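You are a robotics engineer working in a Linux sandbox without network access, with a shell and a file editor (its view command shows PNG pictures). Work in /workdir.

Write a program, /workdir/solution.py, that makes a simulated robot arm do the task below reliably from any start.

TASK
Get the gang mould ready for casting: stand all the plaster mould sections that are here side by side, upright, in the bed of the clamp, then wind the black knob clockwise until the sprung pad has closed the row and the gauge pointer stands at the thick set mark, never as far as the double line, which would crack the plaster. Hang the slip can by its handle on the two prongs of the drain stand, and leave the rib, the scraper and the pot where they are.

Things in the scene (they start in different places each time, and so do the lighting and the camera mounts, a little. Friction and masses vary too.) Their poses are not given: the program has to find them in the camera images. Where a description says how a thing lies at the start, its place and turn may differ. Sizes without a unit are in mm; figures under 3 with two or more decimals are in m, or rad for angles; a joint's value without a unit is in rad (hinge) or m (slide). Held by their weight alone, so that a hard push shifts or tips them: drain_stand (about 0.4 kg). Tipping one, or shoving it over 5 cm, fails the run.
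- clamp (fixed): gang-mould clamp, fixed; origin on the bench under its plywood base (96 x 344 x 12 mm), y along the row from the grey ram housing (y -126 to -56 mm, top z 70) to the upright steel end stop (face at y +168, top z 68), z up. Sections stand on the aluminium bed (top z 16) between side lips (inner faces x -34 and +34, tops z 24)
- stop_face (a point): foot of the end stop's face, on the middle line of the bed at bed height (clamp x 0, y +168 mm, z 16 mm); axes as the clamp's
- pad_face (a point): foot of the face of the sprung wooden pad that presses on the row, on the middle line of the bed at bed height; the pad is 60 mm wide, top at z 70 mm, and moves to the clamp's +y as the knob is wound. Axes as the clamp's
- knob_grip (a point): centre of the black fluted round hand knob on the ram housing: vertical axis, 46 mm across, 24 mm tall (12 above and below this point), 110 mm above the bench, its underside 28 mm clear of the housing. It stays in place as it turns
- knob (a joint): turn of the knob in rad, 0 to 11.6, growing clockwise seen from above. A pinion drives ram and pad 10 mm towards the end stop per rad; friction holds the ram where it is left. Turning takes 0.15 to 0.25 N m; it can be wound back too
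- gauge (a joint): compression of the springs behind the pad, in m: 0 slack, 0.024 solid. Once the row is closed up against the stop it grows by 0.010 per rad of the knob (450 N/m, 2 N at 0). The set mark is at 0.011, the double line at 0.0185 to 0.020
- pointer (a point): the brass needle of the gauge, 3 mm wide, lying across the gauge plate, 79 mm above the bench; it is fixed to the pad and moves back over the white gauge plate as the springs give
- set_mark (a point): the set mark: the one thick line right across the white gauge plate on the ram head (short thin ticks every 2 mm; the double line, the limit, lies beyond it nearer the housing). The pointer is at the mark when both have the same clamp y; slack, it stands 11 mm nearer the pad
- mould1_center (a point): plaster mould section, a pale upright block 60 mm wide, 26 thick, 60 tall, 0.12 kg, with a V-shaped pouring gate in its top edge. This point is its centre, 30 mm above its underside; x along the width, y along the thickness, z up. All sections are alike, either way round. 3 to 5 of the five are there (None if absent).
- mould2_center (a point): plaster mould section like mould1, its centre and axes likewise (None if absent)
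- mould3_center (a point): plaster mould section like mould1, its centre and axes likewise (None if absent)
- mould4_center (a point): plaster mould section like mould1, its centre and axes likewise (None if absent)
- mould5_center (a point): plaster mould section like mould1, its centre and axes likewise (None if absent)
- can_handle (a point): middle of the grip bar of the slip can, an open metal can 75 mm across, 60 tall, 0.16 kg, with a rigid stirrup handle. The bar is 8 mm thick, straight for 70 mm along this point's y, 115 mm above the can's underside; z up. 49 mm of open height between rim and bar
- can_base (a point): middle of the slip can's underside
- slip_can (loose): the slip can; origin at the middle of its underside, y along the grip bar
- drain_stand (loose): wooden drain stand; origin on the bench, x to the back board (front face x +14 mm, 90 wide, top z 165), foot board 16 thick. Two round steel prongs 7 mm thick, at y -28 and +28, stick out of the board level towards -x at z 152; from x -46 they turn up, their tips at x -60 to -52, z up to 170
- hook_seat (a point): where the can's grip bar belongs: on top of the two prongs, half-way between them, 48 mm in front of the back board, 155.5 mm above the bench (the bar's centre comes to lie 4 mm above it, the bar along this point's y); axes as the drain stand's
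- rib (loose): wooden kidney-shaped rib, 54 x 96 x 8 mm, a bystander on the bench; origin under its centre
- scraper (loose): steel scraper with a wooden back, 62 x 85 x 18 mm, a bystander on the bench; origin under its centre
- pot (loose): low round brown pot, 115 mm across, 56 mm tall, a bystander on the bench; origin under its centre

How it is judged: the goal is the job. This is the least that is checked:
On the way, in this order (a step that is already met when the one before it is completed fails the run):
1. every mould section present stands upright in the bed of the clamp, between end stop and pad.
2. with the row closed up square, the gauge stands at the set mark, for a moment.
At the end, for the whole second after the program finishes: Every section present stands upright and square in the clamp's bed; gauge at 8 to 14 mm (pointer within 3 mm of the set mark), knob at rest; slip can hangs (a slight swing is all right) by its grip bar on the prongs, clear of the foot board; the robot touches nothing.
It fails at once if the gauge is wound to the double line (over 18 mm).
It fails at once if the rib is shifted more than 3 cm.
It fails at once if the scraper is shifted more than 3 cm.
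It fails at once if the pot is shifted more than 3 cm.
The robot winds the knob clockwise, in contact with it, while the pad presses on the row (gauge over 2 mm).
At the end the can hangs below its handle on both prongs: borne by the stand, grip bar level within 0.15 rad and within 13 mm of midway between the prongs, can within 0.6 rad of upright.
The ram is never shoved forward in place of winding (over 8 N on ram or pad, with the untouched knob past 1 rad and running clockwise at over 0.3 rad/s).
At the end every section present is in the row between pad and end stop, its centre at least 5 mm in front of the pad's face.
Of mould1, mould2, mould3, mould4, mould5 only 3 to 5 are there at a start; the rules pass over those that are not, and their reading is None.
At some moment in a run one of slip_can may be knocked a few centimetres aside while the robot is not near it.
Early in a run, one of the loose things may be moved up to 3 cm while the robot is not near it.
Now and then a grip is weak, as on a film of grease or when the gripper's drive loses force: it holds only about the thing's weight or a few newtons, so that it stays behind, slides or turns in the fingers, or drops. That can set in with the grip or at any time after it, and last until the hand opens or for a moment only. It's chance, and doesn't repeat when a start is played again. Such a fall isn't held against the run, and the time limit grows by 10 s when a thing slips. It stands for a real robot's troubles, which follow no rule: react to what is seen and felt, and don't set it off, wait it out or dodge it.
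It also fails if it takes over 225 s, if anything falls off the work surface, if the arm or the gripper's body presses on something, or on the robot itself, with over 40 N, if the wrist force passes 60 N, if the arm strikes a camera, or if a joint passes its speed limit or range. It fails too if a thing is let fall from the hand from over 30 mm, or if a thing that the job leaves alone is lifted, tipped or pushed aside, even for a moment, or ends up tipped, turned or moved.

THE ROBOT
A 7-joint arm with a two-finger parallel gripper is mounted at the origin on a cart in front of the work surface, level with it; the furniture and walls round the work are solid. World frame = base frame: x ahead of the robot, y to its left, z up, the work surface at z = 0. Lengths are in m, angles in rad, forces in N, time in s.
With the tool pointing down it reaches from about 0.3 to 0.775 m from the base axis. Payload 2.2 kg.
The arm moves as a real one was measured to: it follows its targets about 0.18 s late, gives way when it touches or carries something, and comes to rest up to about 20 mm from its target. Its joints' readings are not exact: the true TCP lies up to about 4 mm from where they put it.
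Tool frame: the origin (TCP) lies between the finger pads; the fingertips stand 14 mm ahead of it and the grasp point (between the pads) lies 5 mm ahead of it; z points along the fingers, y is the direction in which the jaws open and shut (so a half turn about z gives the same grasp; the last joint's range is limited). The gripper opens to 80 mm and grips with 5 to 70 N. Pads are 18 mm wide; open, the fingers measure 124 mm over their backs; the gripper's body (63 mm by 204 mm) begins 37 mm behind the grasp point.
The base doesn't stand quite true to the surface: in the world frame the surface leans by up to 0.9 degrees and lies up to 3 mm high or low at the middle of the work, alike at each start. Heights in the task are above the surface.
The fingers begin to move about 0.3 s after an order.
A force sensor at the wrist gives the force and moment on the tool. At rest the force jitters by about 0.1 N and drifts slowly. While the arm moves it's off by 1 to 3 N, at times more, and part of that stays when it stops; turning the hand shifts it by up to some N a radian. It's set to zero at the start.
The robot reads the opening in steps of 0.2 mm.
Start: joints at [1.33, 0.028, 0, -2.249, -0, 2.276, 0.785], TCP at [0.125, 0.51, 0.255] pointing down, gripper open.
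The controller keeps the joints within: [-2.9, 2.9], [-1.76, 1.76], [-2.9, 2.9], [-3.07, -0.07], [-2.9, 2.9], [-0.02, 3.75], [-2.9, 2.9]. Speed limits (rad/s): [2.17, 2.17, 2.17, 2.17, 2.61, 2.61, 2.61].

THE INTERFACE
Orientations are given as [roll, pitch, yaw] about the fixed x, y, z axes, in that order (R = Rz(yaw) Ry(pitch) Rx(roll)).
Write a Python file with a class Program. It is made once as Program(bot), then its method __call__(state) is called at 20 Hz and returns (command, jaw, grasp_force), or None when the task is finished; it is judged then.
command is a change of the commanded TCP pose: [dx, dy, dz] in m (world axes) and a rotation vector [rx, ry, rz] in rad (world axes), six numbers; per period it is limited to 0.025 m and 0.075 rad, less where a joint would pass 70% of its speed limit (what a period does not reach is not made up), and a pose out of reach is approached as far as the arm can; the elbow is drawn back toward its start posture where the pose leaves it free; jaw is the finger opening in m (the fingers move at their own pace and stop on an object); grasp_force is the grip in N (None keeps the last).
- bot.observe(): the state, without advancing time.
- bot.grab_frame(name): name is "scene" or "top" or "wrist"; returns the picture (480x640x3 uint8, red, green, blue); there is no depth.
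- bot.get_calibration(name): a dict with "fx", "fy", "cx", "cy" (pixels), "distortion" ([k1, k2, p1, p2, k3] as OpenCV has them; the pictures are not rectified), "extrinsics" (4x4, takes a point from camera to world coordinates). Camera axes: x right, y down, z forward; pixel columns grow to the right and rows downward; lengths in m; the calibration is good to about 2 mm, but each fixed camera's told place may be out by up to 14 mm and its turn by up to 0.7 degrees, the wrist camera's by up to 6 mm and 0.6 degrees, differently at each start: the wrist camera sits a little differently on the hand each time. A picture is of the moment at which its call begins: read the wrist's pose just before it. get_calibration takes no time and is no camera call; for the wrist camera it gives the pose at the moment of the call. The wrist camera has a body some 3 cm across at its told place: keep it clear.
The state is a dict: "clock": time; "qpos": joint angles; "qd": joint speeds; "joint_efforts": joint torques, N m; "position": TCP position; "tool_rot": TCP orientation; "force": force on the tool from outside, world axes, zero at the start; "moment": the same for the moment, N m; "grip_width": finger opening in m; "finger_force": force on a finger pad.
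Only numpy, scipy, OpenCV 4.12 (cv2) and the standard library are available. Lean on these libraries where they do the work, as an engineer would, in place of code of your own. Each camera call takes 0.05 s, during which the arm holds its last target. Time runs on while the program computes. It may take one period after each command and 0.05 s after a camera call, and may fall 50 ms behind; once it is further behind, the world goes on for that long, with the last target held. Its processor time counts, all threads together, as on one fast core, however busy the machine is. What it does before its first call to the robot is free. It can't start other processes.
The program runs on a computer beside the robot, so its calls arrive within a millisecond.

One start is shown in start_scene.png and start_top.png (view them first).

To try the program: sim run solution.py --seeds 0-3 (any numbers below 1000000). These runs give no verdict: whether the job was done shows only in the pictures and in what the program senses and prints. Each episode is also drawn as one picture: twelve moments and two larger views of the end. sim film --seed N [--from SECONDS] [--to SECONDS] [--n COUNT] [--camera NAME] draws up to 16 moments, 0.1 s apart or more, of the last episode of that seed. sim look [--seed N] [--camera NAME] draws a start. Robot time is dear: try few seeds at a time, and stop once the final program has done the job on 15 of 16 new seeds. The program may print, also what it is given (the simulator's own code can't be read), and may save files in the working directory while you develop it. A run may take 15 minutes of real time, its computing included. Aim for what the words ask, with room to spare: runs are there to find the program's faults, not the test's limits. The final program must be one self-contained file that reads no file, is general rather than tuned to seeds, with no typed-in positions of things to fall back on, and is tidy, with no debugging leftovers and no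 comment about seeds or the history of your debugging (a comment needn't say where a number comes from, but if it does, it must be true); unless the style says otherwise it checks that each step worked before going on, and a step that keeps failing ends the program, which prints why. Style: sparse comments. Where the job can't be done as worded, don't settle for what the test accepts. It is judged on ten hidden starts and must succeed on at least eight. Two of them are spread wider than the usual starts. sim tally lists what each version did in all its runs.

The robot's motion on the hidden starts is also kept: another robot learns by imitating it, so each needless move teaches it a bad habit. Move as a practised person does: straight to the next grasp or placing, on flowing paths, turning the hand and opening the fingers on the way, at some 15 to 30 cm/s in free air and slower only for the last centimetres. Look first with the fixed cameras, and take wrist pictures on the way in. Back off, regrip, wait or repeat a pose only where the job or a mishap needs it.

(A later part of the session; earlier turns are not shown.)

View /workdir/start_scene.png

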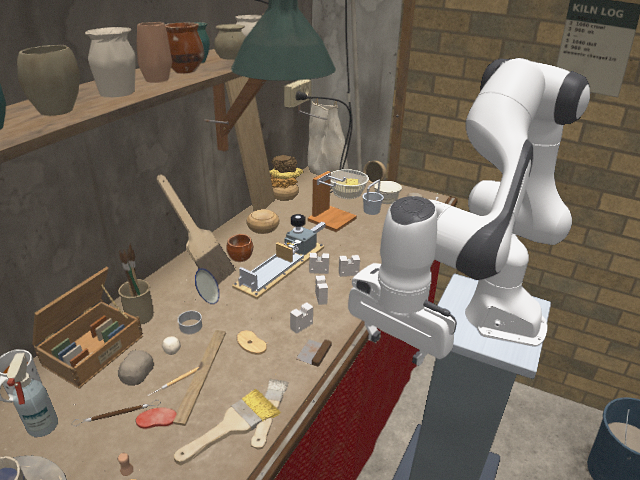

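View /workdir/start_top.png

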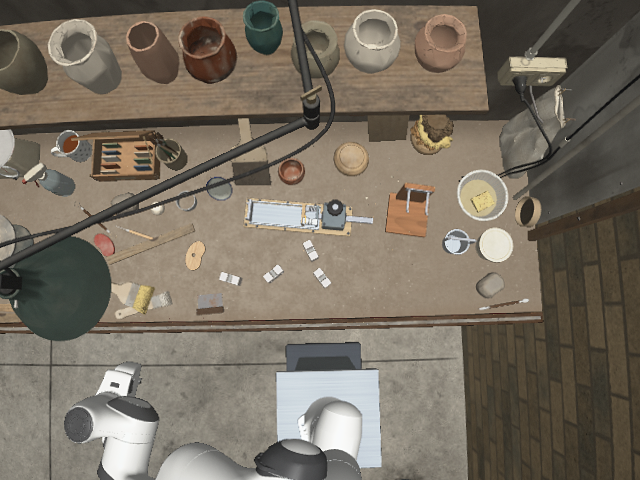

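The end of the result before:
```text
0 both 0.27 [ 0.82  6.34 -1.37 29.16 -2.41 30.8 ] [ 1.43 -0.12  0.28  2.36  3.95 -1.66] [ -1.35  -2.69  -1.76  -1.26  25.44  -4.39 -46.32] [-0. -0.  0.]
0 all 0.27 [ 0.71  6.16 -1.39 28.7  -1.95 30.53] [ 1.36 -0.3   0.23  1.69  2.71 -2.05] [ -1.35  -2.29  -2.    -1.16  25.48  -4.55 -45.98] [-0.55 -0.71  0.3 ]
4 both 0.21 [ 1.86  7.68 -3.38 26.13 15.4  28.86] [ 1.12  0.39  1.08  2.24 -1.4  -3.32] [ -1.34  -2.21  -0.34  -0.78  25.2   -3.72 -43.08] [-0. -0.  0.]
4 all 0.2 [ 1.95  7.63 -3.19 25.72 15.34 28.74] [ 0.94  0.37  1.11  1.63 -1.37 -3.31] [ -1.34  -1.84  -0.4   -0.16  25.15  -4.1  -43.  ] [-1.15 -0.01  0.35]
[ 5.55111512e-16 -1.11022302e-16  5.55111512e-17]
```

```bash
cd /workdir; cat > solution.py <<'E'
"""Stand the mould sections in the clamp, wind it to the set mark and hang up the slip can."""
import cv2
import numpy as np
from scipy.ndimage import maximum_filter
from scipy.spatial.transform import Rotation

cv2.setNumThreads(1)

MM = .001
PERIOD = .05
QUARTER = np.pi / 2


class Failed(Exception):
    pass


# ---------------------------------------------------------------- geometry

def rot(vector):
    return cv2.Rodrigues(np.asarray(vector, float))[0]


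def pose(position=(0, 0, 0), turn=(0, 0, 0)):
    T = np.eye(4)
    T[:3, :3], T[:3, 3] = rot(turn), position
    return T


def apply(T, points):
    return np.asarray(points) @ T[:3, :3].T + T[:3, 3]


def inverse(T):
    return np.linalg.inv(T)


def nudged(T, change):
    out = T.copy()
    out[:3, 3] += change[:3]
    out[:3, :3] = rot(change[3:]) @ T[:3, :3]
    return out


def twist(a, b):
    return np.r_[b[:3, 3] - a[:3, 3], Rotation.from_matrix(b[:3, :3] @ a[:3, :3].T).as_rotvec()]


def heading(T):
    return np.arctan2(T[1, 0], T[0, 0])


def wrap(angle, period=2 * np.pi):
    return (angle + period / 2) % period - period / 2


def mm(*values):
    return np.array(values, float) * MM


def hand(v):
    """Tool pose of [x, y, z, yaw, pitch, roll]; with no pitch and roll the fingers point down."""
    T = pose(v[:3])
    T[:3, :3] = rot([0, 0, v[3]]) @ rot([0, v[4], 0]) @ rot([np.pi + v[5], 0, 0])
    return T


def lift(height):
    return np.array([0, 0, height, 0, 0, 0.])


# ---------------------------------------------------------------- outlines (given in mm)

def line(a, b, step=4, radius=0):
    a, b = np.array(a, float), np.array(b, float)
    length = np.linalg.norm(b - a)
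    n = max(2, round(length / step))
    points = a + np.outer((np.arange(n) + .5) / n, b - a)
    return np.c_[points * MM, np.tile((b - a) / length, (n, 1)), np.full(n, radius * MM)]


def rod(a, b, radius, step=4):
    return np.r_[line(a, b, step, radius), line(b, a, step, radius)]


def polygon(corners, z, step):
    ends = [(x, y, z) for x, y in corners]
    return np.vstack([line(a, b, step) for a, b in zip(ends, ends[1:] + ends[:1])])


def rectangle(x0, x1, y0, y1, z, step):
    return polygon([(x0, y0), (x1, y0), (x1, y1), (x0, y1)], z, step)


def ring(centre, radius, n):
    a = np.arange(n) * 2 * np.pi / n
    c, s, o = np.cos(a), np.sin(a), np.zeros(n)
    return np.c_[(centre + radius * np.c_[c, s, o]) * MM, -s, c, o, o]


def dark(edges):
    return edges * [1, 1, 1, -1, -1, -1, 1]


class Outline:
    """Edge samples of a thing. In the mix `tint` of log colours, each edge is brighter on its left."""

    def __init__(self, tint, *edges):
        edges = np.vstack(edges)
        self.tint, self.points, self.along, self.radius = tint, edges[:, :3], edges[:, 3:6], edges[:, 6]
        self.extent = np.linalg.norm(self.points[:, :2], axis=1).max()


RED, PALE, STEEL, LIGHT = (1, 0, 0), (0, 0, 1), (-1, 0, 1.3), (1 / 3, 1 / 3, 1 / 3)
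SIDES = (-1, 1)
KNOB = (17.6, -91, 123.3)
SCREWS = [(40, 186, 13.5, 4.3), (43, 150, 13.5, 3.7), (43, 60, 13.5, 3.7), (43, -30, 13.5, 3.7),
          (40, -142, 13.5, 4.3), (27.3, -63, 72, 4.6), (27.3, -119, 72, 4.6)]
CLAMP = Outline(RED, rectangle(-47.4, 47.4, -149.3, 193.6, 10.4, 10), ring(KNOB, 9, 16),
                *[dark(ring((s * x, y, z), r, 10)) for s in SIDES for x, y, z, r in SCREWS])
SECTION = Outline(PALE, rectangle(-29.3, -8.7, -12.3, 12.3, 59.5, 3), rectangle(8.7, 29.3, -12.3, 12.3, 59.5, 3))
CAN = Outline(STEEL, ring((0, 0, 60), 37.5, 48), rod((0, -34, 115), (0, 34, 115), 4),
              *[rod((0, s * 38.5, 107), (0, s * 38.5, 75), 3.8) for s in SIDES])
STAND = Outline(STEEL, dark(rectangle(-89, 36, -62, 62, 15, 10)),
                dark(line((14, -45, 164), (29, -45, 164))), dark(line((29, 45, 164), (14, 45, 164))),
                dark(line((29.5, -43, 164), (29.5, 43, 164), 8)), dark(line((14, 36, 162), (14, -36, 162), 8)),
                *[rod((8, s * 28, 152), (-45, s * 28, 152), 3.5) for s in SIDES],
                *[ring((-56, s * 28, 166), 4, 8) for s in SIDES])


def finger_pads():
    edges = []
    for s in SIDES:
        inner, middle, outer = 39.1 * s, 47.4 * s, 48.3 * s
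        front, rear, top, tip = 9.9, -7.5, -5.7, 8.1
        ends = [((front, inner, tip), (front, outer, tip)), ((front, outer, tip), (front, outer, top)),
                ((front, outer, top), (front, inner, top)), ((front, middle, top), (rear, middle, top)),
                ((front, inner, top), (4, inner, top))]
        for a, b in np.array(ends):
            edge = line(a + .15 * (b - a), b - .15 * (b - a), 1)
            edges.append(edge if s > 0 else dark(edge))
    return Outline(LIGHT, *edges)


# ---------------------------------------------------------------- solids, for keeping clear

def box(x0, x1, y0, y1, z0, z1):
    return np.array([mm(x0, y0, z0), mm(x1, y1, z1)])


def corners(solid):
    return np.stack(np.meshgrid(*solid.T), -1).reshape(-1, 3)


def roof(x0, x1, y0, y1, z):
    axes = [np.linspace(a, b, int((b - a) / 11) + 2) for a, b in ((x0, x1), (y0, y1))]
    return np.stack(np.meshgrid(*axes, [z]), -1).reshape(-1, 3) * MM


def fingers(opening):
    h = opening / 2 / MM
    return [box(-10.5, 10.5, *sorted((s * (h + a), s * (h + b))), z0, z1)
            for s in SIDES for a, b, z0, z1 in ((0, 13, -8, 14), (6, 22, -32, -8))]


HAND = [box(-32, 32, -102, 102, -108, -32), box(30, 88, 4, 43, -98, -60), box(-48, 48, -48, 48, -260, -108)]
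SECTION_BOX = box(-30, 30, -13, 13, 0, 60)
CAN_BOX = box(-38, 38, -42, 42, 0, 119)
CLAMP_ROOF = np.r_[roof(-48, 48, -150, 194, 24), roof(-32, 32, 168, 180, 68), roof(-36, 36, -126, -56, 74),
                   roof(-32, 30, -56, 0, 83), roof(-30, 30, 2, 12, 70), roof(-8, 8, -230, -126, 55),
                   ring((*KNOB[:2], 124), 24, 14)[:, :3], mm(*KNOB)[None]]
STAND_ROOF = np.r_[roof(14, 30, -45, 45, 165), roof(-60, 14, -31, -25, 170), roof(-60, 14, 25, 31, 170)]
CAN_ROOF = np.r_[ring((0, 0, 62), 38, 20)[:, :3], roof(-4, 4, -42, 42, 119)]


def shortfall(T, solids, points, margin):
    """How far the hand at T must rise for its solids, widened by `margin`, to pass over the points."""
    near = points[np.linalg.norm(points[:, :2] - T[:2, 3], axis=1) < .2]
    local = (near - T[:3, 3]) @ T[:3, :3]
    up = np.where(abs(T[2, :3]) < 1e-6, 1e-6, T[2, :3])
    solids = np.array(solids) + np.array([-1, 1])[:, None] * margin * np.sqrt(np.maximum(1 - up ** 2, 0))
    a, b = ((local[:, None] - solids[:, i]) / up for i in (0, 1))
    enter, leave = np.minimum(a, b).max(2), np.maximum(a, b).min(2)
    return leave[enter < leave].max(initial=-1)


def lowest(T, solids):
    return min(apply(T, corners(solid))[:, 2].min() for solid in solids)


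# ---------------------------------------------------------------- vision

LOG = np.log(np.arange(256, dtype=np.float32) + 20)


class View:
    def __init__(self, calibration, camera):
        c = calibration
        self.K = np.array([[c['fx'], 0, c['cx']], [0, c['fy'], c['cy']], [0, 0, 1]])
        self.distortion = np.array(c['distortion'])
        self.open = np.pad(np.ones((472, 632), np.uint8), 4)
        self.logs = None
        self.place(camera)

    def place(self, camera):
        self.eye = camera[:3, 3]
        self.P = self.K @ inverse(camera)[:3]

    def develop(self, image):
        self.logs = cv2.LUT(cv2.undistort(image, self.K, self.distortion), LOG)
        return self

    def project(self, points):
        q = apply(self.P, points)
        return q[..., :2] / np.maximum(q[..., 2:], .01)

    def cover(self, points):
        cv2.fillConvexPoly(self.open, cv2.convexHull(np.int32(self.project(points))), 0)

    def sees(self, points):
        return cv2.remap(self.open, np.float32(self.project(points))[None], None, cv2.INTER_NEAREST)[0] > 0

    def shade(self, tint, blur=.7):
        return cv2.GaussianBlur(cv2.transform(self.logs, np.float32([tint])), (0, 0), blur)

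    def edges(self, outline, T):
        """The outline's points in the world and in the picture, and the directions to their bright sides."""
        points, along = apply(T, outline.points), outline.along @ T[:3, :3].T
        across = np.cross(along, points - self.eye)
        points = points - outline.radius[:, None] * across / np.linalg.norm(across, axis=1, keepdims=True)
        uv = self.project(points)
        t = self.project(points + MM * along) - uv
        return points, uv, np.c_[t[:, 1], -t[:, 0]] / (np.linalg.norm(t, axis=1, keepdims=True) + 1e-9)

    def plan(self, tint, T, x, y, step):
        """The picture laid onto the xy plane of T, with x along the columns and y down the rows."""
        H = self.P @ T @ [[step, 0, x[0]], [0, step, y[0]], [0, 0, 0], [0, 0, 1]]
        size = round((x[1] - x[0]) / step), round((y[1] - y[0]) / step)
        return cv2.warpPerspective(self.shade(tint, .3), H, size, flags=cv2.WARP_INVERSE_MAP | cv2.INTER_LINEAR,
                                   borderMode=cv2.BORDER_REPLICATE)


def sweep(view, outline, T, span, turn, step):
    """Best match of the outline over a grid of level shifts and turns about T, as (score, pose)."""
    distance = np.linalg.norm(apply(T, outline.points.mean(0)) - view.eye)
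    blur = max(.7, .45 * step * view.K[0, 0] / distance)
    shade = view.shade(outline.tint, blur) * (blur * 2.5 / 8)
    slope = cv2.merge([cv2.Sobel(shade, -1, 1, 0) * view.open, cv2.Sobel(shade, -1, 0, 1) * view.open])

    def steps(limit, size):
        return np.arange(-round(limit / size), round(limit / size) + 1) * size

    shifts = np.stack(np.meshgrid(steps(span, step), steps(span, step), [0]), -1).reshape(-1, 3)
    moved = np.float32(shifts @ view.P[:, :3].T)
    best = (-1, T)
    for angle in steps(turn, 1.3 * step / outline.extent):
        turned = nudged(T, [0, 0, 0, 0, 0, angle])
        points, _, normal = view.edges(outline, turned)
        q, normal = np.float32(apply(view.P, points)), np.float32(normal)
        u, v, w = (moved[:, i, None] + q[:, i] for i in range(3))
        g = cv2.remap(slope, u / w, v / w, cv2.INTER_LINEAR)
        score = np.clip((g[..., 0] * normal[:, 0] + g[..., 1] * normal[:, 1]) / .2, -.5, 1).mean(1)
        if score.max() > best[0]:
            best = (score.max(), nudged(turned, np.r_[shifts[score.argmax()], 0, 0, 0]))
    return best


def edge_offsets(shade, uv, normal, reach):
    s = np.arange(-reach - 1, reach + 1.1, .5)
    profile = cv2.remap(shade, np.float32(uv[:, None] + normal[:, None] * s[:, None]), None, cv2.INTER_LINEAR)
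    rise, s = profile[:, 2:] - profile[:, :-2], s[1:-1]
    k = (rise * (1 - .5 * (s / s[-1]) ** 2))[:, 1:-1].argmax(1) + 1
    a, b, c = (rise[np.arange(len(k)), k + i] for i in (-1, 0, 1))
    return s[k] + .5 * np.clip(.5 * (a - c) / np.minimum(a - 2 * b + c, -1e-6), -1, 1), b > .025


def refine(view, outline, T, sigma, reaches=(6, 4, 2)):
    """Robust fit of the outline to the picture's edges; returns the pose and the share of edges that fit."""
    prior, shade = T, view.shade(outline.tint)
    for reach in reaches:
        points, uv, normal = view.edges(outline, T)
        offset, strong = edge_offsets(shade, uv, normal, reach)
        seen = view.sees(points)
        use = strong & seen
        push = (normal @ view.P[:2, :3] - np.outer((normal * uv).sum(1), view.P[2, :3])) / apply(view.P, points)[:, 2:]
        A = np.r_[np.c_[push, np.cross(points - T[:3, 3], push)][use] * sigma, 2 * np.eye(6)]
        b = np.r_[offset[use], 2 * twist(T, prior) / sigma]
        weight = np.ones(len(b))
        for _ in range(6):
            x = np.linalg.lstsq(A * weight[:, None], b * weight, rcond=None)[0]
            miss = (A @ x - b)[:-6]
            weight[:-6] = 1 / np.hypot(1, miss / (.25 * reach))
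        T = nudged(T, x * sigma)
    return T, (abs(miss) < 1.3).sum() / max(seen.sum(), 1)


def calibrate_mount(view, told):
    """The wrist camera's pose on the hand, from the open fingers in a view taken in tool axes."""
    pads = finger_pads()
    _, T = max((sweep(view, pads, pose((0, 0, z * MM)), 9 * MM, 0, .7 * MM) for z in range(-8, 9)),
               key=lambda match: match[0])
    T, quality = refine(view, pads, T, np.r_[mm(3, 3, 3), .003, .003, .008])
    if quality < .4:
        raise Failed('the wrist camera does not show the fingers')
    return inverse(T) @ told


BENCH = (.24, .84), (-.66, .66)


def spots(view, tint, height, shape, size, count, angles=(0,), area=BENCH, step=3 * MM):
    """Poses where the plan view at `height` looks most like shape(x, y), best first."""
    plan = view.plan(tint, pose((0, 0, height)), *area, step)
    half = round(size * MM / step)
    y, x = np.mgrid[-half:half + 1, -half:half + 1] * step / MM
    scores = np.array([cv2.matchTemplate(plan, np.float32(shape(x * c + y * s, y * c - x * s)), cv2.TM_CCOEFF_NORMED)
                       for c, s in zip(np.cos(angles), np.sin(angles))])
    best = scores.max(0)
    peaks = sorted(np.argwhere(best == maximum_filter(best, half)), key=lambda p: -best[tuple(p)])[:count]
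    return [pose((area[0][0] + (i + half) * step, area[1][0] + (j + half) * step, 0),
                 (0, 0, angles[scores[:, j, i].argmax()])) for j, i in peaks]


def section_shape(x, y):
    return (abs(x) < 30) * (abs(y) < 13) * np.where(abs(x) > 9, 1, .3)


LEVEL = np.r_[mm(10, 10, .01), 1e-5, 1e-5, .1]


def survey(view):
    """First poses of the clamp, the stand, the can and the sections, from the top camera."""
    def best(name, outline, seeds, span, turn, step, least):
        _, T = max((sweep(view, outline, T, span, turn, step) for T in seeds), key=lambda match: match[0])
        _, T = sweep(view, outline, T, step, .05, step / 2)
        T, quality = refine(view, outline, T, LEVEL, (2, 1))
        if quality < least:
            raise Failed(f'the {name} is not to be seen')
        return T

    knobs = spots(view, RED, .122, lambda x, y: abs(np.hypot(x, y) - 16) > 7, 30, 3)
    about_knob = Outline(RED, np.c_[CLAMP.points - mm(*KNOB[:2], 0), CLAMP.along, CLAMP.radius])
    clamp = best('clamp', about_knob, knobs, 4 * MM, np.pi, 4 * MM, .3) @ pose(-mm(*KNOB[:2], 0))
    boards = spots(view, (1, -1, 0), .016, lambda x, y: np.hypot(x, y) < 68, 84, 3, step=6 * MM)
    about_foot = Outline(STEEL, np.c_[STAND.points + mm(26, 0, 0), STAND.along, STAND.radius])
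    stand = best('drain stand', about_foot, boards, 25 * MM, np.pi, 5 * MM, .3) @ pose(mm(26, 0, 0))
    rims = spots(view, STEEL, .06, lambda x, y: np.hypot(x, y) < 39, 54, 4)
    can = best('slip can', CAN, rims, 9 * MM, QUARTER, 3 * MM, .3)
    sections = []
    for T in spots(view, PALE, .06, section_shape, 42, 10, np.arange(15) * np.pi / 15):
        T, _ = refine(view, SECTION, T, LEVEL, (2, 1))
        if sweep(view, SECTION, T, 0, 0, MM)[0] > .6:
            sections.append(T)
    if not 3 <= len(sections) <= 5:
        raise Failed(f'{len(sections)} mould sections seen instead of 3 to 5')
    return clamp, stand, can, sections


PLATE_Z, NEEDLE_Z = 76.5 * MM, 79 * MM
SET = 11 * MM
NEEDLE_TO_PAD = 14 * MM


def read_gauge(view, clamp):
    """Clamp y of the set mark and the compression of the springs, or None if the gauge is out of sight."""
    step, x, y = .25 * MM, mm(-23, -16), mm(-50, 130)
    brass = view.plan((0, 1, -1), clamp @ pose((0, 0, NEEDLE_Z)), x, y, step).mean(1)
    rows = np.arange(len(brass))
    weight = np.maximum(brass - .7 * brass.max(), 0) * (abs(rows - brass.argmax()) < 12)
    if brass.max() < .55:
        return None
    needle = y[0] + step * np.average(rows, weights=weight)
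    s = np.arange(-25.5, 20.6, step / MM)
    printed = (s < -24.2) | (s > 19.2) | (abs(s) < .9) | (abs(s + 7.5) < .25) | (abs(s + 9) < .25)
    plate = view.plan(RED, clamp @ pose((0, 0, PLATE_Z)), x, y, step).mean(1)
    match = cv2.matchTemplate(plate[:, None], cv2.GaussianBlur(np.float32(~printed)[:, None], (0, 0), 2),
                              cv2.TM_CCOEFF_NORMED)[:, 0]
    marks = y[0] + step * np.arange(len(match)) - s[0] * MM
    match[abs(marks - needle) > 14 * MM] = 0
    mark = marks[match.argmax()]
    ends = apply(clamp, [(-20 * MM, mark + d, PLATE_Z) for d in mm(-26, -10, 5, 21)])
    if match.max() < .6 or not view.sees(ends).all():
        return None
    return mark, SET - (needle - mark)


# ---------------------------------------------------------------- the arm

LINKS = [(0, .333, 0), (0, 0, -1), (0, .316, 1), (.0825, 0, 1), (-.0825, .384, -1), (0, 0, 1), (.088, 0, 1)]
FLANGE = pose((0, 0, .2056), (0, 0, -np.pi / 4))
READING_ERROR = np.array([0, 0, 0, 0, .025, -.004, -.045])
FRICTION = np.array([.45, .87, .52, .92, .92, .69, .64])
JOINT_STIFFNESS = np.diag([62., 46, 77, 39, 54, 39, 15])
TOOL_STIFFNESS = np.diag([310., 310, 310, 24, 24, 24])
LAG = .225
TURN_RATE = 1.3


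def kinematics(q):
    T, frames = np.eye(4), []
    for (a, d, k), angle in zip(LINKS, q):
        c, s, j = np.cos(angle), np.sin(angle), 1 - abs(k)
        T = T @ [[c, -s, 0, a], [s * j, c * j, -k, -k * d], [s * k, c * k, j, j * d], [0, 0, 0, 1]]
        frames.append(T)
    T, frames = T @ FLANGE, np.array(frames)
    axes = frames[:, :3, 2]
    return T, np.r_[np.cross(axes, T[:3, 3] - frames[:, :3, 3]).T, axes.T]


def yaw_range(position):
    bearing = np.arctan2(position[1], position[0])
    return bearing - 1.9, bearing + 3.5


class Glide:
    """One smooth stroke of the hand; overlapping strokes add up to a flowing path."""

    def __init__(self, change, speed, start=0., bow=0.):
        self.change, self.bow, self.start = np.array(change, float), bow, start
        length = np.hypot(np.linalg.norm(self.change[:3]), 3 * np.linalg.norm(bow))
        cruise = max(length / speed, np.linalg.norm(self.change[3:]) / TURN_RATE)
        self.ramp = np.clip(cruise, .2, .4)
        self.time = max(cruise, self.ramp) + self.ramp

    @property
    def end(self):
        return self.start + self.time

    def share(self, t):
        def run_up(s):
            s = np.maximum(s, 0)
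            r = np.minimum(s, self.ramp)
            return s - r / 2 - self.ramp / (2 * np.pi) * np.sin(np.pi * r / self.ramp)

        t = np.minimum(t - self.start, self.time)
        return (run_up(t) - run_up(t - self.time + self.ramp)) / (self.time - self.ramp)

    def offset(self, share):
        return self.change * share + self.bow * 4 * share * (1 - share)


class Arm:
    """Follows the sum of the glides, making up for the joints' friction and sag."""

    def __init__(self, state):
        self.sense(state)
        self.origin = np.r_[self.pose[:3, 3], heading(self.pose), 0, 0]
        self.glides = []
        self.sent = kinematics(state['qpos'])[0]
        self.trim, self.slide = -READING_ERROR, np.zeros(7)
        self.play = 0.

    def sense(self, state):
        self.now, self.qd = state['clock'], state['qd']
        self.pose, self.jacobian = kinematics(state['qpos'] + READING_ERROR)

    def planned(self, t):
        return self.origin + sum(g.offset(g.share(t)) for g in self.glides)

    @property
    def goal(self):
        return self.origin + sum(g.change for g in self.glides)

    @property
    def end(self):
        return max([g.end for g in self.glides], default=0)

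    def glide(self, change, speed, delay=0., bow=0.):
        self.glides.append(Glide(change, speed, self.now + delay, bow))
        return self.glides[-1]

    def halt(self):
        velocity = (self.planned(self.now) - self.planned(self.now - .02)) / .02
        brake = Glide(velocity * .2, np.inf, self.now - .2)
        self.origin, self.glides = self.planned(self.now) - brake.offset(brake.share(self.now)), [brake]

    def command(self):
        t, J = self.now, self.jacobian
        self.origin = self.origin + sum(g.change for g in self.glides if g.end < t - 1)
        self.glides = [g for g in self.glides if g.end >= t - 1]
        to_joints = np.linalg.pinv(J)

        def joint_speed(at):
            return to_joints @ twist(hand(self.planned(at - .025)), hand(self.planned(at + .025))) / .05

        self.error = twist(self.pose, hand(self.planned(t - LAG)))
        error = to_joints @ (self.error - np.r_[np.clip(self.error[:3], -self.play, self.play), 0, 0, 0])
        coming, due = joint_speed(t - .1), joint_speed(t - LAG)
        step = PERIOD * np.clip(error, -.012, .012)
        self.trim = np.clip(self.trim + 2.2 * step / (1 + (due / .42) ** 2), -READING_ERROR - .06, -READING_ERROR + .06)
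        self.slide += (np.sign(coming) - self.slide) * np.minimum(1, abs(coming) / .035)
        self.slide = np.clip(self.slide + 260 * step / (1 + (self.qd / .012) ** 2), -1, 1)
        drag = np.linalg.solve(JOINT_STIFFNESS + J.T @ TOOL_STIFFNESS @ J, FRICTION * self.slide)
        extra = self.trim + drag + .65 * np.clip(error, -.05, .05) + .078 * (due - self.qd)
        change = twist(self.sent, nudged(hand(self.planned(t)), J @ extra))
        change /= max(1, np.linalg.norm(change[:3]) / .0245, np.linalg.norm(change[3:]) / .074,
                      abs(to_joints @ change).max() / .072)
        self.sent = nudged(self.sent, change)
        return change


# ---------------------------------------------------------------- the job

TRAVEL, CLIMB = .26, .2
OPEN, GRIP = .08, 40
THICKNESS, GAP, STOP_Y, BED_Z = 26 * MM, 4 * MM, 168 * MM, 16 * MM
GRASP_Z = 47 * MM
BAR_Z = 115 * MM
STANDING = np.r_[mm(10, 10, 5), .003, .003, .1]


class Thing:
    def __init__(self, outline, T, top):
        self.outline, self.T, self.top = outline, T, top
        self.seen = -np.inf

    def at(self, *point):
        return apply(self.T, point)


class Program:
    def __init__(self, bot):
        self.bot = bot
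        self.arm = None
        self.jaw = OPEN
        self.load = self.in_hand = None
        self.last_picture = -np.inf
        self.steps = self.job()

    def __call__(self, state):
        self.arm = self.arm or Arm(state)
        self.sense()
        try:
            next(self.steps)
        except StopIteration:
            return None
        except Failed as why:
            print(f'Stopped: {why}')
            return None
        self.sense()
        return self.arm.command(), self.jaw, GRIP

    def sense(self):
        self.state = self.bot.observe()
        self.arm.sense(self.state)

    def wait(self, seconds):
        until = self.arm.now + seconds
        while self.arm.now < until - 1e-6:
            yield

    def job(self):
        self.look_round()
        yield
        while len(self.row) < len(self.sections):
            yield from self.load_section()
        yield from self.wind()
        yield from self.hang_can()
        print(f'Done: {len(self.row)} sections clamped, gauge at {self.gauge / MM:.1f} mm, can hung')

    # ------------------------------------------------------------ seeing

    def look_round(self):
        self.wrist = self.bot.get_calibration('wrist')
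        told = inverse(kinematics(self.state['qpos'])[0]) @ self.wrist['extrinsics']
        self.mount = calibrate_mount(View(self.wrist, told).develop(self.bot.grab_frame('wrist')), told)
        top = self.bot.get_calibration('top')
        clamp, stand, can, sections = survey(View(top, top['extrinsics']).develop(self.bot.grab_frame('top')))
        self.clamp = Thing(CLAMP, clamp, CLAMP_ROOF)
        self.stand = Thing(STAND, stand, STAND_ROOF)
        self.can = Thing(CAN, can, CAN_ROOF)
        self.sections = [Thing(SECTION, T, roof(-30, 30, -13, 13, 60)) for T in sections]
        self.row = []
        self.mark = self.gauge = None

    @property
    def things(self):
        return [self.clamp, self.stand, self.can] + self.sections

    def wrist_view(self):
        self.sense()
        T = self.arm.pose
        view = View(self.wrist, T @ self.mount)
        for solid in fingers(self.state['grip_width'] - 4 * MM) + [box(-30, 16, -102, 102, -40, -32)]:
            view.cover(apply(T, corners(solid)))
        return view

    def picture(self, points=None, share=.6):
        """A wrist picture, unless one has just been taken or too few of the points would be in it."""
        if self.arm.now < self.last_picture + .19:
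            return None
        view = self.wrist_view()
        if points is not None and view.sees(points).mean() < share:
            return None
        self.last_picture = self.arm.now
        view.develop(self.bot.grab_frame('wrist'))
        self.sense()
        return view

    def locate(self, view, thing, span, turn, sigma=STANDING, least=.45):
        T = thing.T
        if self.arm.now > thing.seen + 1:
            step = max(span / 12, 1.5 * MM)
            _, T = sweep(view, thing.outline, T, span, turn, step)
        T, quality = refine(view, thing.outline, T, sigma)
        self.note('locate', view, thing, T, quality)
        if quality < least:
            return False
        if all(other.seen < 0 for other in self.things):
            shift = pose(T[:3, 3] - thing.T[:3, 3])
            for other in self.things:
                other.T = shift @ other.T
        thing.T, thing.seen = T, self.arm.now
        return True

    def note(self, *a):
        pass

    # ------------------------------------------------------------ moving

    def obstacles(self, *but):
        return np.vstack([apply(thing.T, thing.top) for thing in self.things if thing not in but])

    def solids(self):
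        solids = HAND + fingers(max(self.jaw, self.state['grip_width']))
        if self.load:
            held = apply(self.in_hand, corners(CAN_BOX if self.load is self.can else SECTION_BOX))
            solids.append(np.array([held.min(0), held.max(0)]))
        return solids

    def heights(self, start, across):
        """Shares of the way along a level glide, and the least height of the hand at each."""
        solids, points = self.solids(), self.obstacles(self.load)
        length = np.linalg.norm(across.change[:2]) + .04 * abs(across.change[3])
        shares = (1 - np.cos(np.linspace(.1, np.pi - .1, 24))) / 2
        heights = []
        for share in shares:
            T, way = hand(start + across.offset(share)), length * min(share, 1 - share)
            clutter = self.clamp.T[2, 3] + min(.055, way) - lowest(T, solids)
            needed = max(clutter, shortfall(T, solids, points, min(.016, .25 * way))) + .012
            heights.append(start[2] + needed if way > 1.5 * MM else -np.inf)
        return shares, np.array(heights)

    def fly(self, target, hover, track, ceiling=0., bow=0.):
        """Arc over whatever is in the way to `hover` above target(), which track() keeps up to date."""
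        arm = self.arm
        start, aim = arm.goal, target()
        level = [1, 1, 0, 1, 1, 1]
        across = Glide((aim - start) * level, TRAVEL, 0, bow)
        shares, heights = self.heights(start, across)
        top = max(heights.max(), aim[2] + hover, ceiling)
        up, down = Glide(lift(top - start[2]), CLIMB), Glide(lift(aim[2] + hover - top), CLIMB)
        t = np.linspace(0, across.time, 60)
        passing = np.interp(shares, across.share(t), t)
        delays = np.arange(0, 3, PERIOD)
        delay = next(d for d in delays if (start[2] + up.change[2] * up.share(passing + d) > heights - 1e-4).all())
        lead = next((d for d in delays[::-1] if d < min(down.time, across.time) and
                     (top + down.change[2] * down.share(passing - across.time + d) > heights - 1e-4).all()), 0)
        if up.change[2] < 0:
            arm.glide(across.change + up.change, TRAVEL, 0, bow)
        else:
            arm.glide(up.change, CLIMB)
            arm.glide(across.change, TRAVEL, delay, bow)
        arrival, descent, seen = arm.glides[-1].end, None, False
        while descent is None or arm.now < max(descent.end - .25, arrival - .1):
            if arm.now > arrival - 1.3 and track():
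                seen = True
                arrival = max(arrival, self.steer(target))
            if descent is None and seen and arm.now >= arrival - lead:
                descent = arm.glide(lift(target()[2] + hover - arm.goal[2]), CLIMB)
            if not seen and arm.now > arrival + 1:
                return False
            yield
        return True

    def steer(self, target):
        """Bend the path to a new sighting; returns when the hand will have made up the bulk of it."""
        change = (target() - self.arm.goal) * [1, 1, 0, 1, 1, 1]
        size = np.linalg.norm(change[:2]) + .03 * np.linalg.norm(change[3:])
        if size < .4 * MM:
            return 0
        end = self.arm.glide(change, .12).end
        return end if size > 3 * MM else 0

    def line_up(self, target, track, tolerance, patience=1.5):
        until = self.arm.now + patience
        while self.arm.now < until:
            if track():
                self.steer(target)
            due = self.arm.planned(self.arm.now)[:2] - self.arm.error[:2]
            if np.linalg.norm(due - target()[:2]) < tolerance:
                return
            yield

    def close(self):
        self.jaw = 0.
        yield from self.wait(.35)
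        until, width = self.arm.now + 1.2, np.inf
        while self.arm.now < until and abs(width - self.state['grip_width']) > .5 * MM:
            width = self.state['grip_width']
            yield
        return self.state['grip_width']

    def release(self, opening):
        width, self.jaw, self.load = self.state['grip_width'], opening, None
        until = self.arm.now + 1
        while self.arm.now < until and self.state['grip_width'] < width + MM:
            yield
        self.arm.play = 0.

    def room(self, v, opening, points):
        """Sideways clearance of the hand at v, up to 12 mm."""
        solids, T = HAND + fingers(opening), hand(v)
        return next((m for m in mm(12, 9, 6, 3, 0) if shortfall(T, solids, points, m) < -4 * MM), -1)

    # ------------------------------------------------------------ the sections

    def section_grasp(self, section):
        """Clearance and yaw of the handiest grasp across the section's width."""
        position, points = section.at(0, 0, GRASP_Z), self.obstacles(section)
        placing = heading(self.clamp.T) + QUARTER
        low, high = yaw_range(position)
        yaws = placing + wrap(heading(section.T) + QUARTER - placing, np.pi) + np.array([0, -np.pi, np.pi])
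        options = [(self.room(np.r_[position, yaw, 0, 0], OPEN, points), yaw) for yaw in yaws if low < yaw < high]
        return max(options, key=lambda option: (min(option[0], 6 * MM), -abs(option[1] - placing)))

    def load_section(self):
        arm = self.arm
        waiting = [s for s in self.sections if s not in self.row]
        grasps = {s: self.section_grasp(s) for s in waiting}
        section = max(waiting, key=lambda s: (grasps[s][0], -np.linalg.norm(s.T[:2, 3] - arm.goal[:2])))
        room, yaw = grasps[section]
        if room < 0:
            raise Failed('no section can be gripped')
        yield from self.pick_section(section, yaw)
        yield from self.place_section(section)

    def pick_section(self, section, yaw):
        arm = self.arm

        def target():
            return np.r_[section.at(0, 0, GRASP_Z), yaw + wrap(heading(section.T) + QUARTER - yaw, np.pi), 0, 0]

        def track():
            view = self.picture(apply(section.T, SECTION.points), .95)
            return view and self.locate(view, section, 42 * MM, .25)

        self.jaw = OPEN
        if not (yield from self.fly(target, 32 * MM, track, section.T[2, 3] + .115)):
            raise Failed('a section is not where it was')
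        yield from self.line_up(target, track, 4 * MM)
        last = arm.glide(target() - arm.goal, .09)
        while arm.now < last.end:
            if track():
                self.steer(target)
            yield
        width = yield from self.close()
        if abs(width - 60 * MM) > 4 * MM:
            raise Failed('missed a section')
        held = inverse(arm.pose) @ section.T
        self.load = section
        self.in_hand = pose(held[:3, 3] * [1, 0, 1]) @ pose(turn=(np.pi, 0, 0)) @ pose(turn=(0, 0, QUARTER))

    def place_section(self, section):
        arm, clamp = self.arm, self.clamp

        def slot():
            back = STOP_Y if not self.row else (inverse(clamp.T) @ self.row[-1].T)[1, 3] - THICKNESS / 2
            return clamp.T @ pose((0, back - GAP - THICKNESS / 2, BED_Z))

        def target():
            yaw = heading(clamp.T) + QUARTER
            return np.r_[slot()[:3, 3] - apply(hand([0, 0, 0, yaw, 0, 0]), self.in_hand[:3, 3]), yaw, 0, 0]

        def track():
            view = self.picture(apply(clamp.T, CLAMP.points), .3)
            if not view:
                return False
            self.note('held', view, section, arm.pose @ self.in_hand, 0)
            view.cover(apply(arm.pose @ self.in_hand, corners(SECTION_BOX)))
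            if not self.locate(view, clamp, 20 * MM, .04, np.r_[mm(10, 10, 5), .01, .01, .03], .3):
                return False
            if self.row and view.sees(apply(self.row[-1].T, SECTION.points)).mean() > .7:
                self.locate(view, self.row[-1], 6 * MM, .06)
            return True

        if not (yield from self.fly(target, 18 * MM, track)):
            raise Failed('the clamp is not where it was')
        yield from self.line_up(target, track, 2 * MM)
        last = arm.glide(target() - arm.goal - lift(MM), .045)
        while arm.pose[2, 3] > target()[2] + 2 * MM:
            if arm.now > last.end + 1:
                raise Failed('a section does not go down onto the bed')
            yield
        arm.play = 4 * MM
        if self.state['grip_width'] < 50 * MM:
            raise Failed('dropped a section')
        section.T = arm.pose @ self.in_hand
        section.T = clamp.T @ pose((inverse(clamp.T) @ section.T)[:3, 3] * [1, 1, 0] + [0, 0, BED_Z])
        yield from self.release(OPEN)
        view = self.picture()
        self.note('placed', view, section, section.T, 0)
        self.row.append(section)

    # ------------------------------------------------------------ the knob

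    def turn_left(self):
        if self.gauge > 4 * MM:
            return (SET - self.gauge) / .01
        return (STOP_Y - len(self.row) * THICKNESS - NEEDLE_TO_PAD - self.mark) / .01

    def watch_gauge(self):
        mark = -13 * MM if self.mark is None else self.mark
        view = self.picture(apply(self.clamp.T, [(-20 * MM, mark + d, PLATE_Z) for d in mm(-28, 0, 23)]), 1)
        if not view or not self.locate(view, self.clamp, 6 * MM, .02, np.r_[mm(5, 5, 3), .005, .005, .02], .3):
            return False
        reading = read_gauge(view, self.clamp.T)
        self.note('gauge', view, reading)
        if reading:
            self.mark, self.gauge = reading
        return bool(reading)

    def wind(self):
        arm, clamp = self.arm, self.clamp
        low, high = yaw_range(clamp.at(*mm(*KNOB)))

        def knob():
            return np.r_[clamp.at(*mm(*KNOB[:2], 115)), high, 0, 0]

        for _ in range(4):
            if not (yield from self.fly(knob, 25 * MM, self.watch_gauge)):
                raise Failed('the gauge cannot be read')
            yield from self.line_up(knob, self.watch_gauge, 3 * MM)
            yield from self.wait(arm.glide(knob() - arm.goal, .08).time)
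            while True:
                left = self.turn_left()
                stroke = left if left < high - low else min(high - low, left - 2.9)
                yield from self.close()
                arm.play = 3 * MM
                yield from self.wait(arm.glide([0, 0, 0, -stroke, 0, 0], TRAVEL).time)
                self.mark += .01 * stroke
                yield from self.release(OPEN)
                if stroke == left:
                    break
                back = arm.glide([0, 0, 0, stroke, 0, 0], TRAVEL)
                while arm.now < back.end:
                    self.watch_gauge()
                    yield
            yield from self.check_gauge()
            if abs(self.gauge - SET) < 2 * MM:
                return
        raise Failed('the gauge does not come to the set mark')

    def check_gauge(self):
        arm, clamp = self.arm, self.clamp
        arm.glide(lift(45 * MM), CLIMB)
        over = np.r_[clamp.at(-5 * MM, self.mark - 90 * MM, 0), heading(clamp.T) + .6, 0, 0]
        arm.glide((over - arm.goal) * [1, 1, 0, 1, 1, 1], TRAVEL, .3)
        while not self.watch_gauge():
            if arm.now > arm.end + 1.5:
                raise Failed('the gauge cannot be read')
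            yield

    # ------------------------------------------------------------ the can

    def hang_can(self):
        arm, can, stand = self.arm, self.can, self.stand
        hanging = heading(stand.T) + QUARTER
        position = can.at(0, 0, BAR_Z + 4 * MM)
        low, high = yaw_range(position)
        yaws = hanging + wrap(heading(can.T) + QUARTER - hanging, np.pi) + np.array([0, -np.pi, np.pi])
        options = [(self.room(np.r_[position, yaw, 0, 0], .045, self.obstacles(can)), yaw) for yaw in yaws if low < yaw < high]
        room, yaw = max(options, key=lambda option: (min(option[0], 6 * MM), -abs(option[1] - hanging)))

        def bar():
            return np.r_[can.at(0, 0, BAR_Z + 3 * MM), yaw + wrap(heading(can.T) + QUARTER - yaw, np.pi), 0, 0]

        def track_can():
            view = self.picture(apply(can.T, CAN.points), .8)
            return view and self.locate(view, can, 60 * MM, .5, least=.35)

        self.jaw = .045
        if not (yield from self.fly(bar, 25 * MM, track_can, can.T[2, 3] + .19)):
            raise Failed('the can is not where it was')
        yield from self.line_up(bar, track_can, 3 * MM)
        last = arm.glide(bar() - arm.goal, .08)
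        while arm.now < last.end - .15:
            if track_can():
                self.steer(bar)
            yield
        width = yield from self.close()
        if abs(width - 8 * MM) > 3 * MM:
            raise Failed('missed the can')
        held = inverse(arm.pose) @ can.T
        self.load = can
        self.in_hand = pose(held[:3, 3] * [1, 0, 1]) @ pose(turn=(np.pi, 0, 0)) @ pose(turn=(0, 0, QUARTER))
        hanging = yaw + wrap(hanging - yaw, np.pi)

        def at(x, z):
            yaw = hanging + wrap(heading(stand.T) + QUARTER - hanging, np.pi)
            grip = apply(hand([0, 0, 0, yaw, 0, 0]) @ self.in_hand, (0, 0, BAR_Z))
            return np.r_[stand.at(*mm(x, 0, z)) - grip, yaw, 0, 0]

        def track_stand():
            view = self.picture(apply(stand.T, STAND.points), .45)
            if not view:
                return False
            self.note('held', view, can, arm.pose @ self.in_hand, 0)
            return self.locate(view, stand, 42 * MM, .2, least=.3)

        if not (yield from self.fly(lambda: at(-105, 185), 0, track_stand)):
            raise Failed('the stand is not where it was')
        yield from self.line_up(lambda: at(-105, 185), track_stand, 8 * MM)
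        last = arm.glide(at(-33, 185) - arm.goal, .06)
        while arm.now < last.end - .2:
            if track_stand():
                self.steer(lambda: at(-33, 185))
            yield
        yield from self.wait(arm.glide(at(-33, 159) - arm.goal, .05).time + .1)
        arm.play = 4 * MM
        yield from self.release(.035)
        yield from self.wait(arm.glide(lift(.05), CLIMB).time + .2)
        self.note('hung', self.picture(), can, stand.T @ pose(mm(-33, 0, 44.5)), 0)
E
cat > dev/top.py <<'E'
import sys,pickle,time,glob;sys.path.insert(0,'.')
import solution as S
from solution import *
np.set_printoptions(precision=1,suppress=True,linewidth=220)
s_,xs=pickle.load(open('data/fing.pkl','rb'))
def draw(view, items, k=2):
    im = cv2.resize(np.clip(np.exp(view.logs)-20,0,255).astype('u1')[..., ::-1], None, fx=k, fy=k, interpolation=cv2.INTER_CUBIC)
    for o, T in items:
        P, uv, n = view.edges(o, T)
        for p, s in zip(uv, view.sees(P)):
            if abs(p).max() < 2000: cv2.circle(im, tuple((p * k + (k - 1) / 2).round().astype(int)), 1 if k>=1 and len(items)<4 else 0, (0, 255, 0) if s else (0, 0, 255), -1)
    return im
if __name__=='__main__':
  ims=[]
  for k in range(int(sys.argv[1]),int(sys.argv[2])):
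    d=pickle.load(open(f'data/start{k}.pkl','rb'));t=time.process_time()
    c,im=d['wrist'];told=inverse(kinematics(d['state']['qpos'])[0])@c['extrinsics']
    m=calibrate_mount(View(c,told).develop(im),told);t1=time.process_time()
    c,im=d['top'];v=View(c,c['extrinsics']).develop(im)
    try: cl,st,can,secs=survey(v)
    except Failed as e: print(k,e);continue
    t2=time.process_time()
    sc=[round(float(sweep(v,SECTION,refine(v,SECTION,T,LEVEL,(2,1))[0],0,0,MM)[0]),2) for T in spots(v,PALE,.06,section_shape,42,10,np.arange(15)*np.pi/15)]
    print(k,round(t1-t,2),round(t2-t1,2),(twist(told,m)[:3]-xs[k%24][:3])*1000,len(secs),sc,[round(float(sweep(v,o,T,0,0,MM)[0]),2) for o,T in ((CLAMP,cl),(STAND,st),(CAN,can))],round(heading(cl),2),round(heading(st),2))
    ims.append(draw(v,[(CLAMP,cl),(STAND,st),(CAN,can)]+[(SECTION,T) for T in secs])[280:680,380:1020])
  while len(ims)%3:ims.append(ims[0]*0)
  cv2.imwrite('dev/m.png',np.vstack([np.hstack(ims[i:i+3]) for i in range(0,min(12,len(ims)),3)]))
E
OMP_NUM_THREADS=1 python3 dev/top.py 0 24
```

View /workdir/dev/m.png

```text
0 0.12 0.31 [1.  0.7 1. ] 5 [0.99, 0.99, 0.98, 0.99, 0.98, 0.23, 0.51, 0.44, 0.37, 0.5] [0.71, 0.82, 0.48] -0.2 -0.19
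1 0.1 0.29 [1.1 0.7 1.2] 4 [0.98, 0.99, 0.98, 0.97, 0.51, 0.48, 0.48, 0.25, 0.5, 0.48] [0.66, 0.84, 0.58] 0.18 -0.12
2 0.08 0.3 [ 1.7 -1.3  0.7] 5 [0.98, 0.98, 0.97, 0.94, 0.95, 0.25, 0.51, 0.34, 0.48, 0.51] [0.71, 0.77, 0.46] -0.17 -0.11
3 0.1 0.3 [0.9 0.9 1.1] 5 [0.99, 0.99, 0.98, 0.99, 0.98, 0.36, 0.24, 0.49, 0.51, 0.5] [0.68, 0.77, 0.51] 0.04 0.06
4 0.09 0.31 [1.1 0.6 1.1] 4 [0.98, 0.98, 0.98, 0.99, 0.5, 0.51, 0.26, 0.48, 0.32, 0.35] [0.73, 0.89, 0.46] -0.18 -0.34
5 0.12 0.3 [ 1.2 -0.   0.9] 5 [0.99, 1.0, 0.98, 0.98, 0.98, 0.49, 0.51, 0.5, 0.29, 0.47] [0.69, 0.87, 0.46] -0.09 -0.38
6 0.11 0.31 [1.1 0.8 1.1] 5 [0.89, 0.95, 0.88, 0.93, 0.92, 0.35, 0.47, 0.26, 0.43, 0.25] [0.66, 0.83, 0.45] 0.16 0.1
7 0.11 0.3 [1.7 0.3 1.5] 3 [0.98, 0.94, 0.97, 0.53, 0.04, 0.48, 0.5, 0.41, 0.49, 0.57] [0.74, 0.91, 0.48] -0.1 -0.07
8 0.11 0.31 [1.2 0.1 0.9] 4 [0.99, 0.99, 0.99, 0.98, 0.52, 0.49, 0.52, 0.51, 0.25, 0.24] [0.72, 0.74, 0.58] 0.11 -0.46
9 0.1 0.31 [0.8 0.1 0.5] 4 [0.97, 0.99, 0.98, 0.98, 0.55, 0.48, 0.49, 0.51, 0.47, 0.36] [0.75, 0.87, 0.55] 0.11 0.04
10 0.12 0.31 [0.8 1.  1. ] 3 [0.99, 0.98, 0.98, 0.52, 0.24, 0.31, 0.36, 0.34, 0.16, 0.49] [0.64, 0.79, 0.53] -0.15 -0.41
11 0.11 0.32 [ 1.5 -1.2  0.5] 5 [0.95, 0.98, 0.98, 0.97, 0.99, 0.37, 0.21, 0.52, 0.49, 0.53] [0.65, 0.82, 0.41] -0.19 -0.23
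12 0.1 0.32 [1.1 0.9 1.3] 5 [0.98, 0.98, 0.99, 0.98, 0.97, 0.5, 0.5, 0.05, 0.5, 0.52] [0.74, 0.85, 0.46] -0.14 -0.05
13 0.12 0.32 [ 0.8 -0.3  0.4] 3 [0.99, 0.99, 0.99, 0.33, 0.49, 0.05, 0.23, 0.42, 0.04, 0.45] [0.68, 0.83, 0.41] -0.1 -0.46
14 0.13 0.31 [0.5 0.8 0.5] 5 [0.95, 0.95, 0.96, 0.94, 0.93, 0.49, 0.48, 0.47, 0.03, 0.38] [0.7, 0.82, 0.47] 0.15 0.06
15 0.13 0.31 [1.4 1.  1.6] 3 [0.98, 0.98, 0.96, 0.52, 0.34, 0.42, 0.47, 0.44, 0.25, 0.44] [0.7, 0.75, 0.54] -0.18 -0.27
16 0.1 0.33 [1.1 0.2 0.8] 5 [0.94, 0.95, 0.97, 0.94, 0.93, 0.5, 0.38, 0.49, 0.48, 0.45] [0.67, 0.78, 0.47] -0.06 -0.41
17 0.13 0.31 [ 1.2 -0.   0.9] 5 [0.99, 0.99, 0.96, 0.98, 0.99, 0.51, 0.48, 0.49, 0.25, 0.51] [0.69, 0.74, 0.53] -0.06 -0.36
18 0.11 0.31 [ 1.2 -0.1  0.9] 3 [0.99, 0.99, 0.99, 0.25, 0.49, 0.49, 0.42, 0.51, 0.48, 0.04] [0.66, 0.8, 0.53] -0.17 -0.3
19 0.13 0.33 [0.6 0.2 0.5] 3 [0.99, 0.99, 0.97, 0.5, 0.49, 0.49, 0.04, 0.42, 0.26, 0.5] [0.71, 0.88, 0.55] -0.17 -0.08
20 0.11 0.32 [1.4 0.8 1.4] 3 [0.95, 0.92, 0.93, 0.4, 0.29, 0.34, 0.44, 0.4, 0.17, 0.39] [0.71, 0.76, 0.43] 0.02 -0.12
21 0.14 0.31 [ 1.2 -0.4  0.7] 3 [0.96, 0.98, 0.95, 0.51, 0.51, 0.48, 0.48, 0.4, 0.45, 0.46] [0.66, 0.74, 0.49] 0.02 0.02
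22 0.11 0.31 [0.9 0.3 0.8] 3 [0.98, 0.97, 0.97, 0.37, 0.5, 0.43, 0.47, 0.48, 0.25, 0.5] [0.71, 0.82, 0.54] 0.06 -0.08
23 0.12 0.31 [ 1.2 -0.1  0.9] 5 [0.91, 0.89, 0.94, 0.97, 0.92, 0.22, 0.52, 0.5, 0.46, 0.36] [0.73, 0.86, 0.44] -0.17 0.0
```

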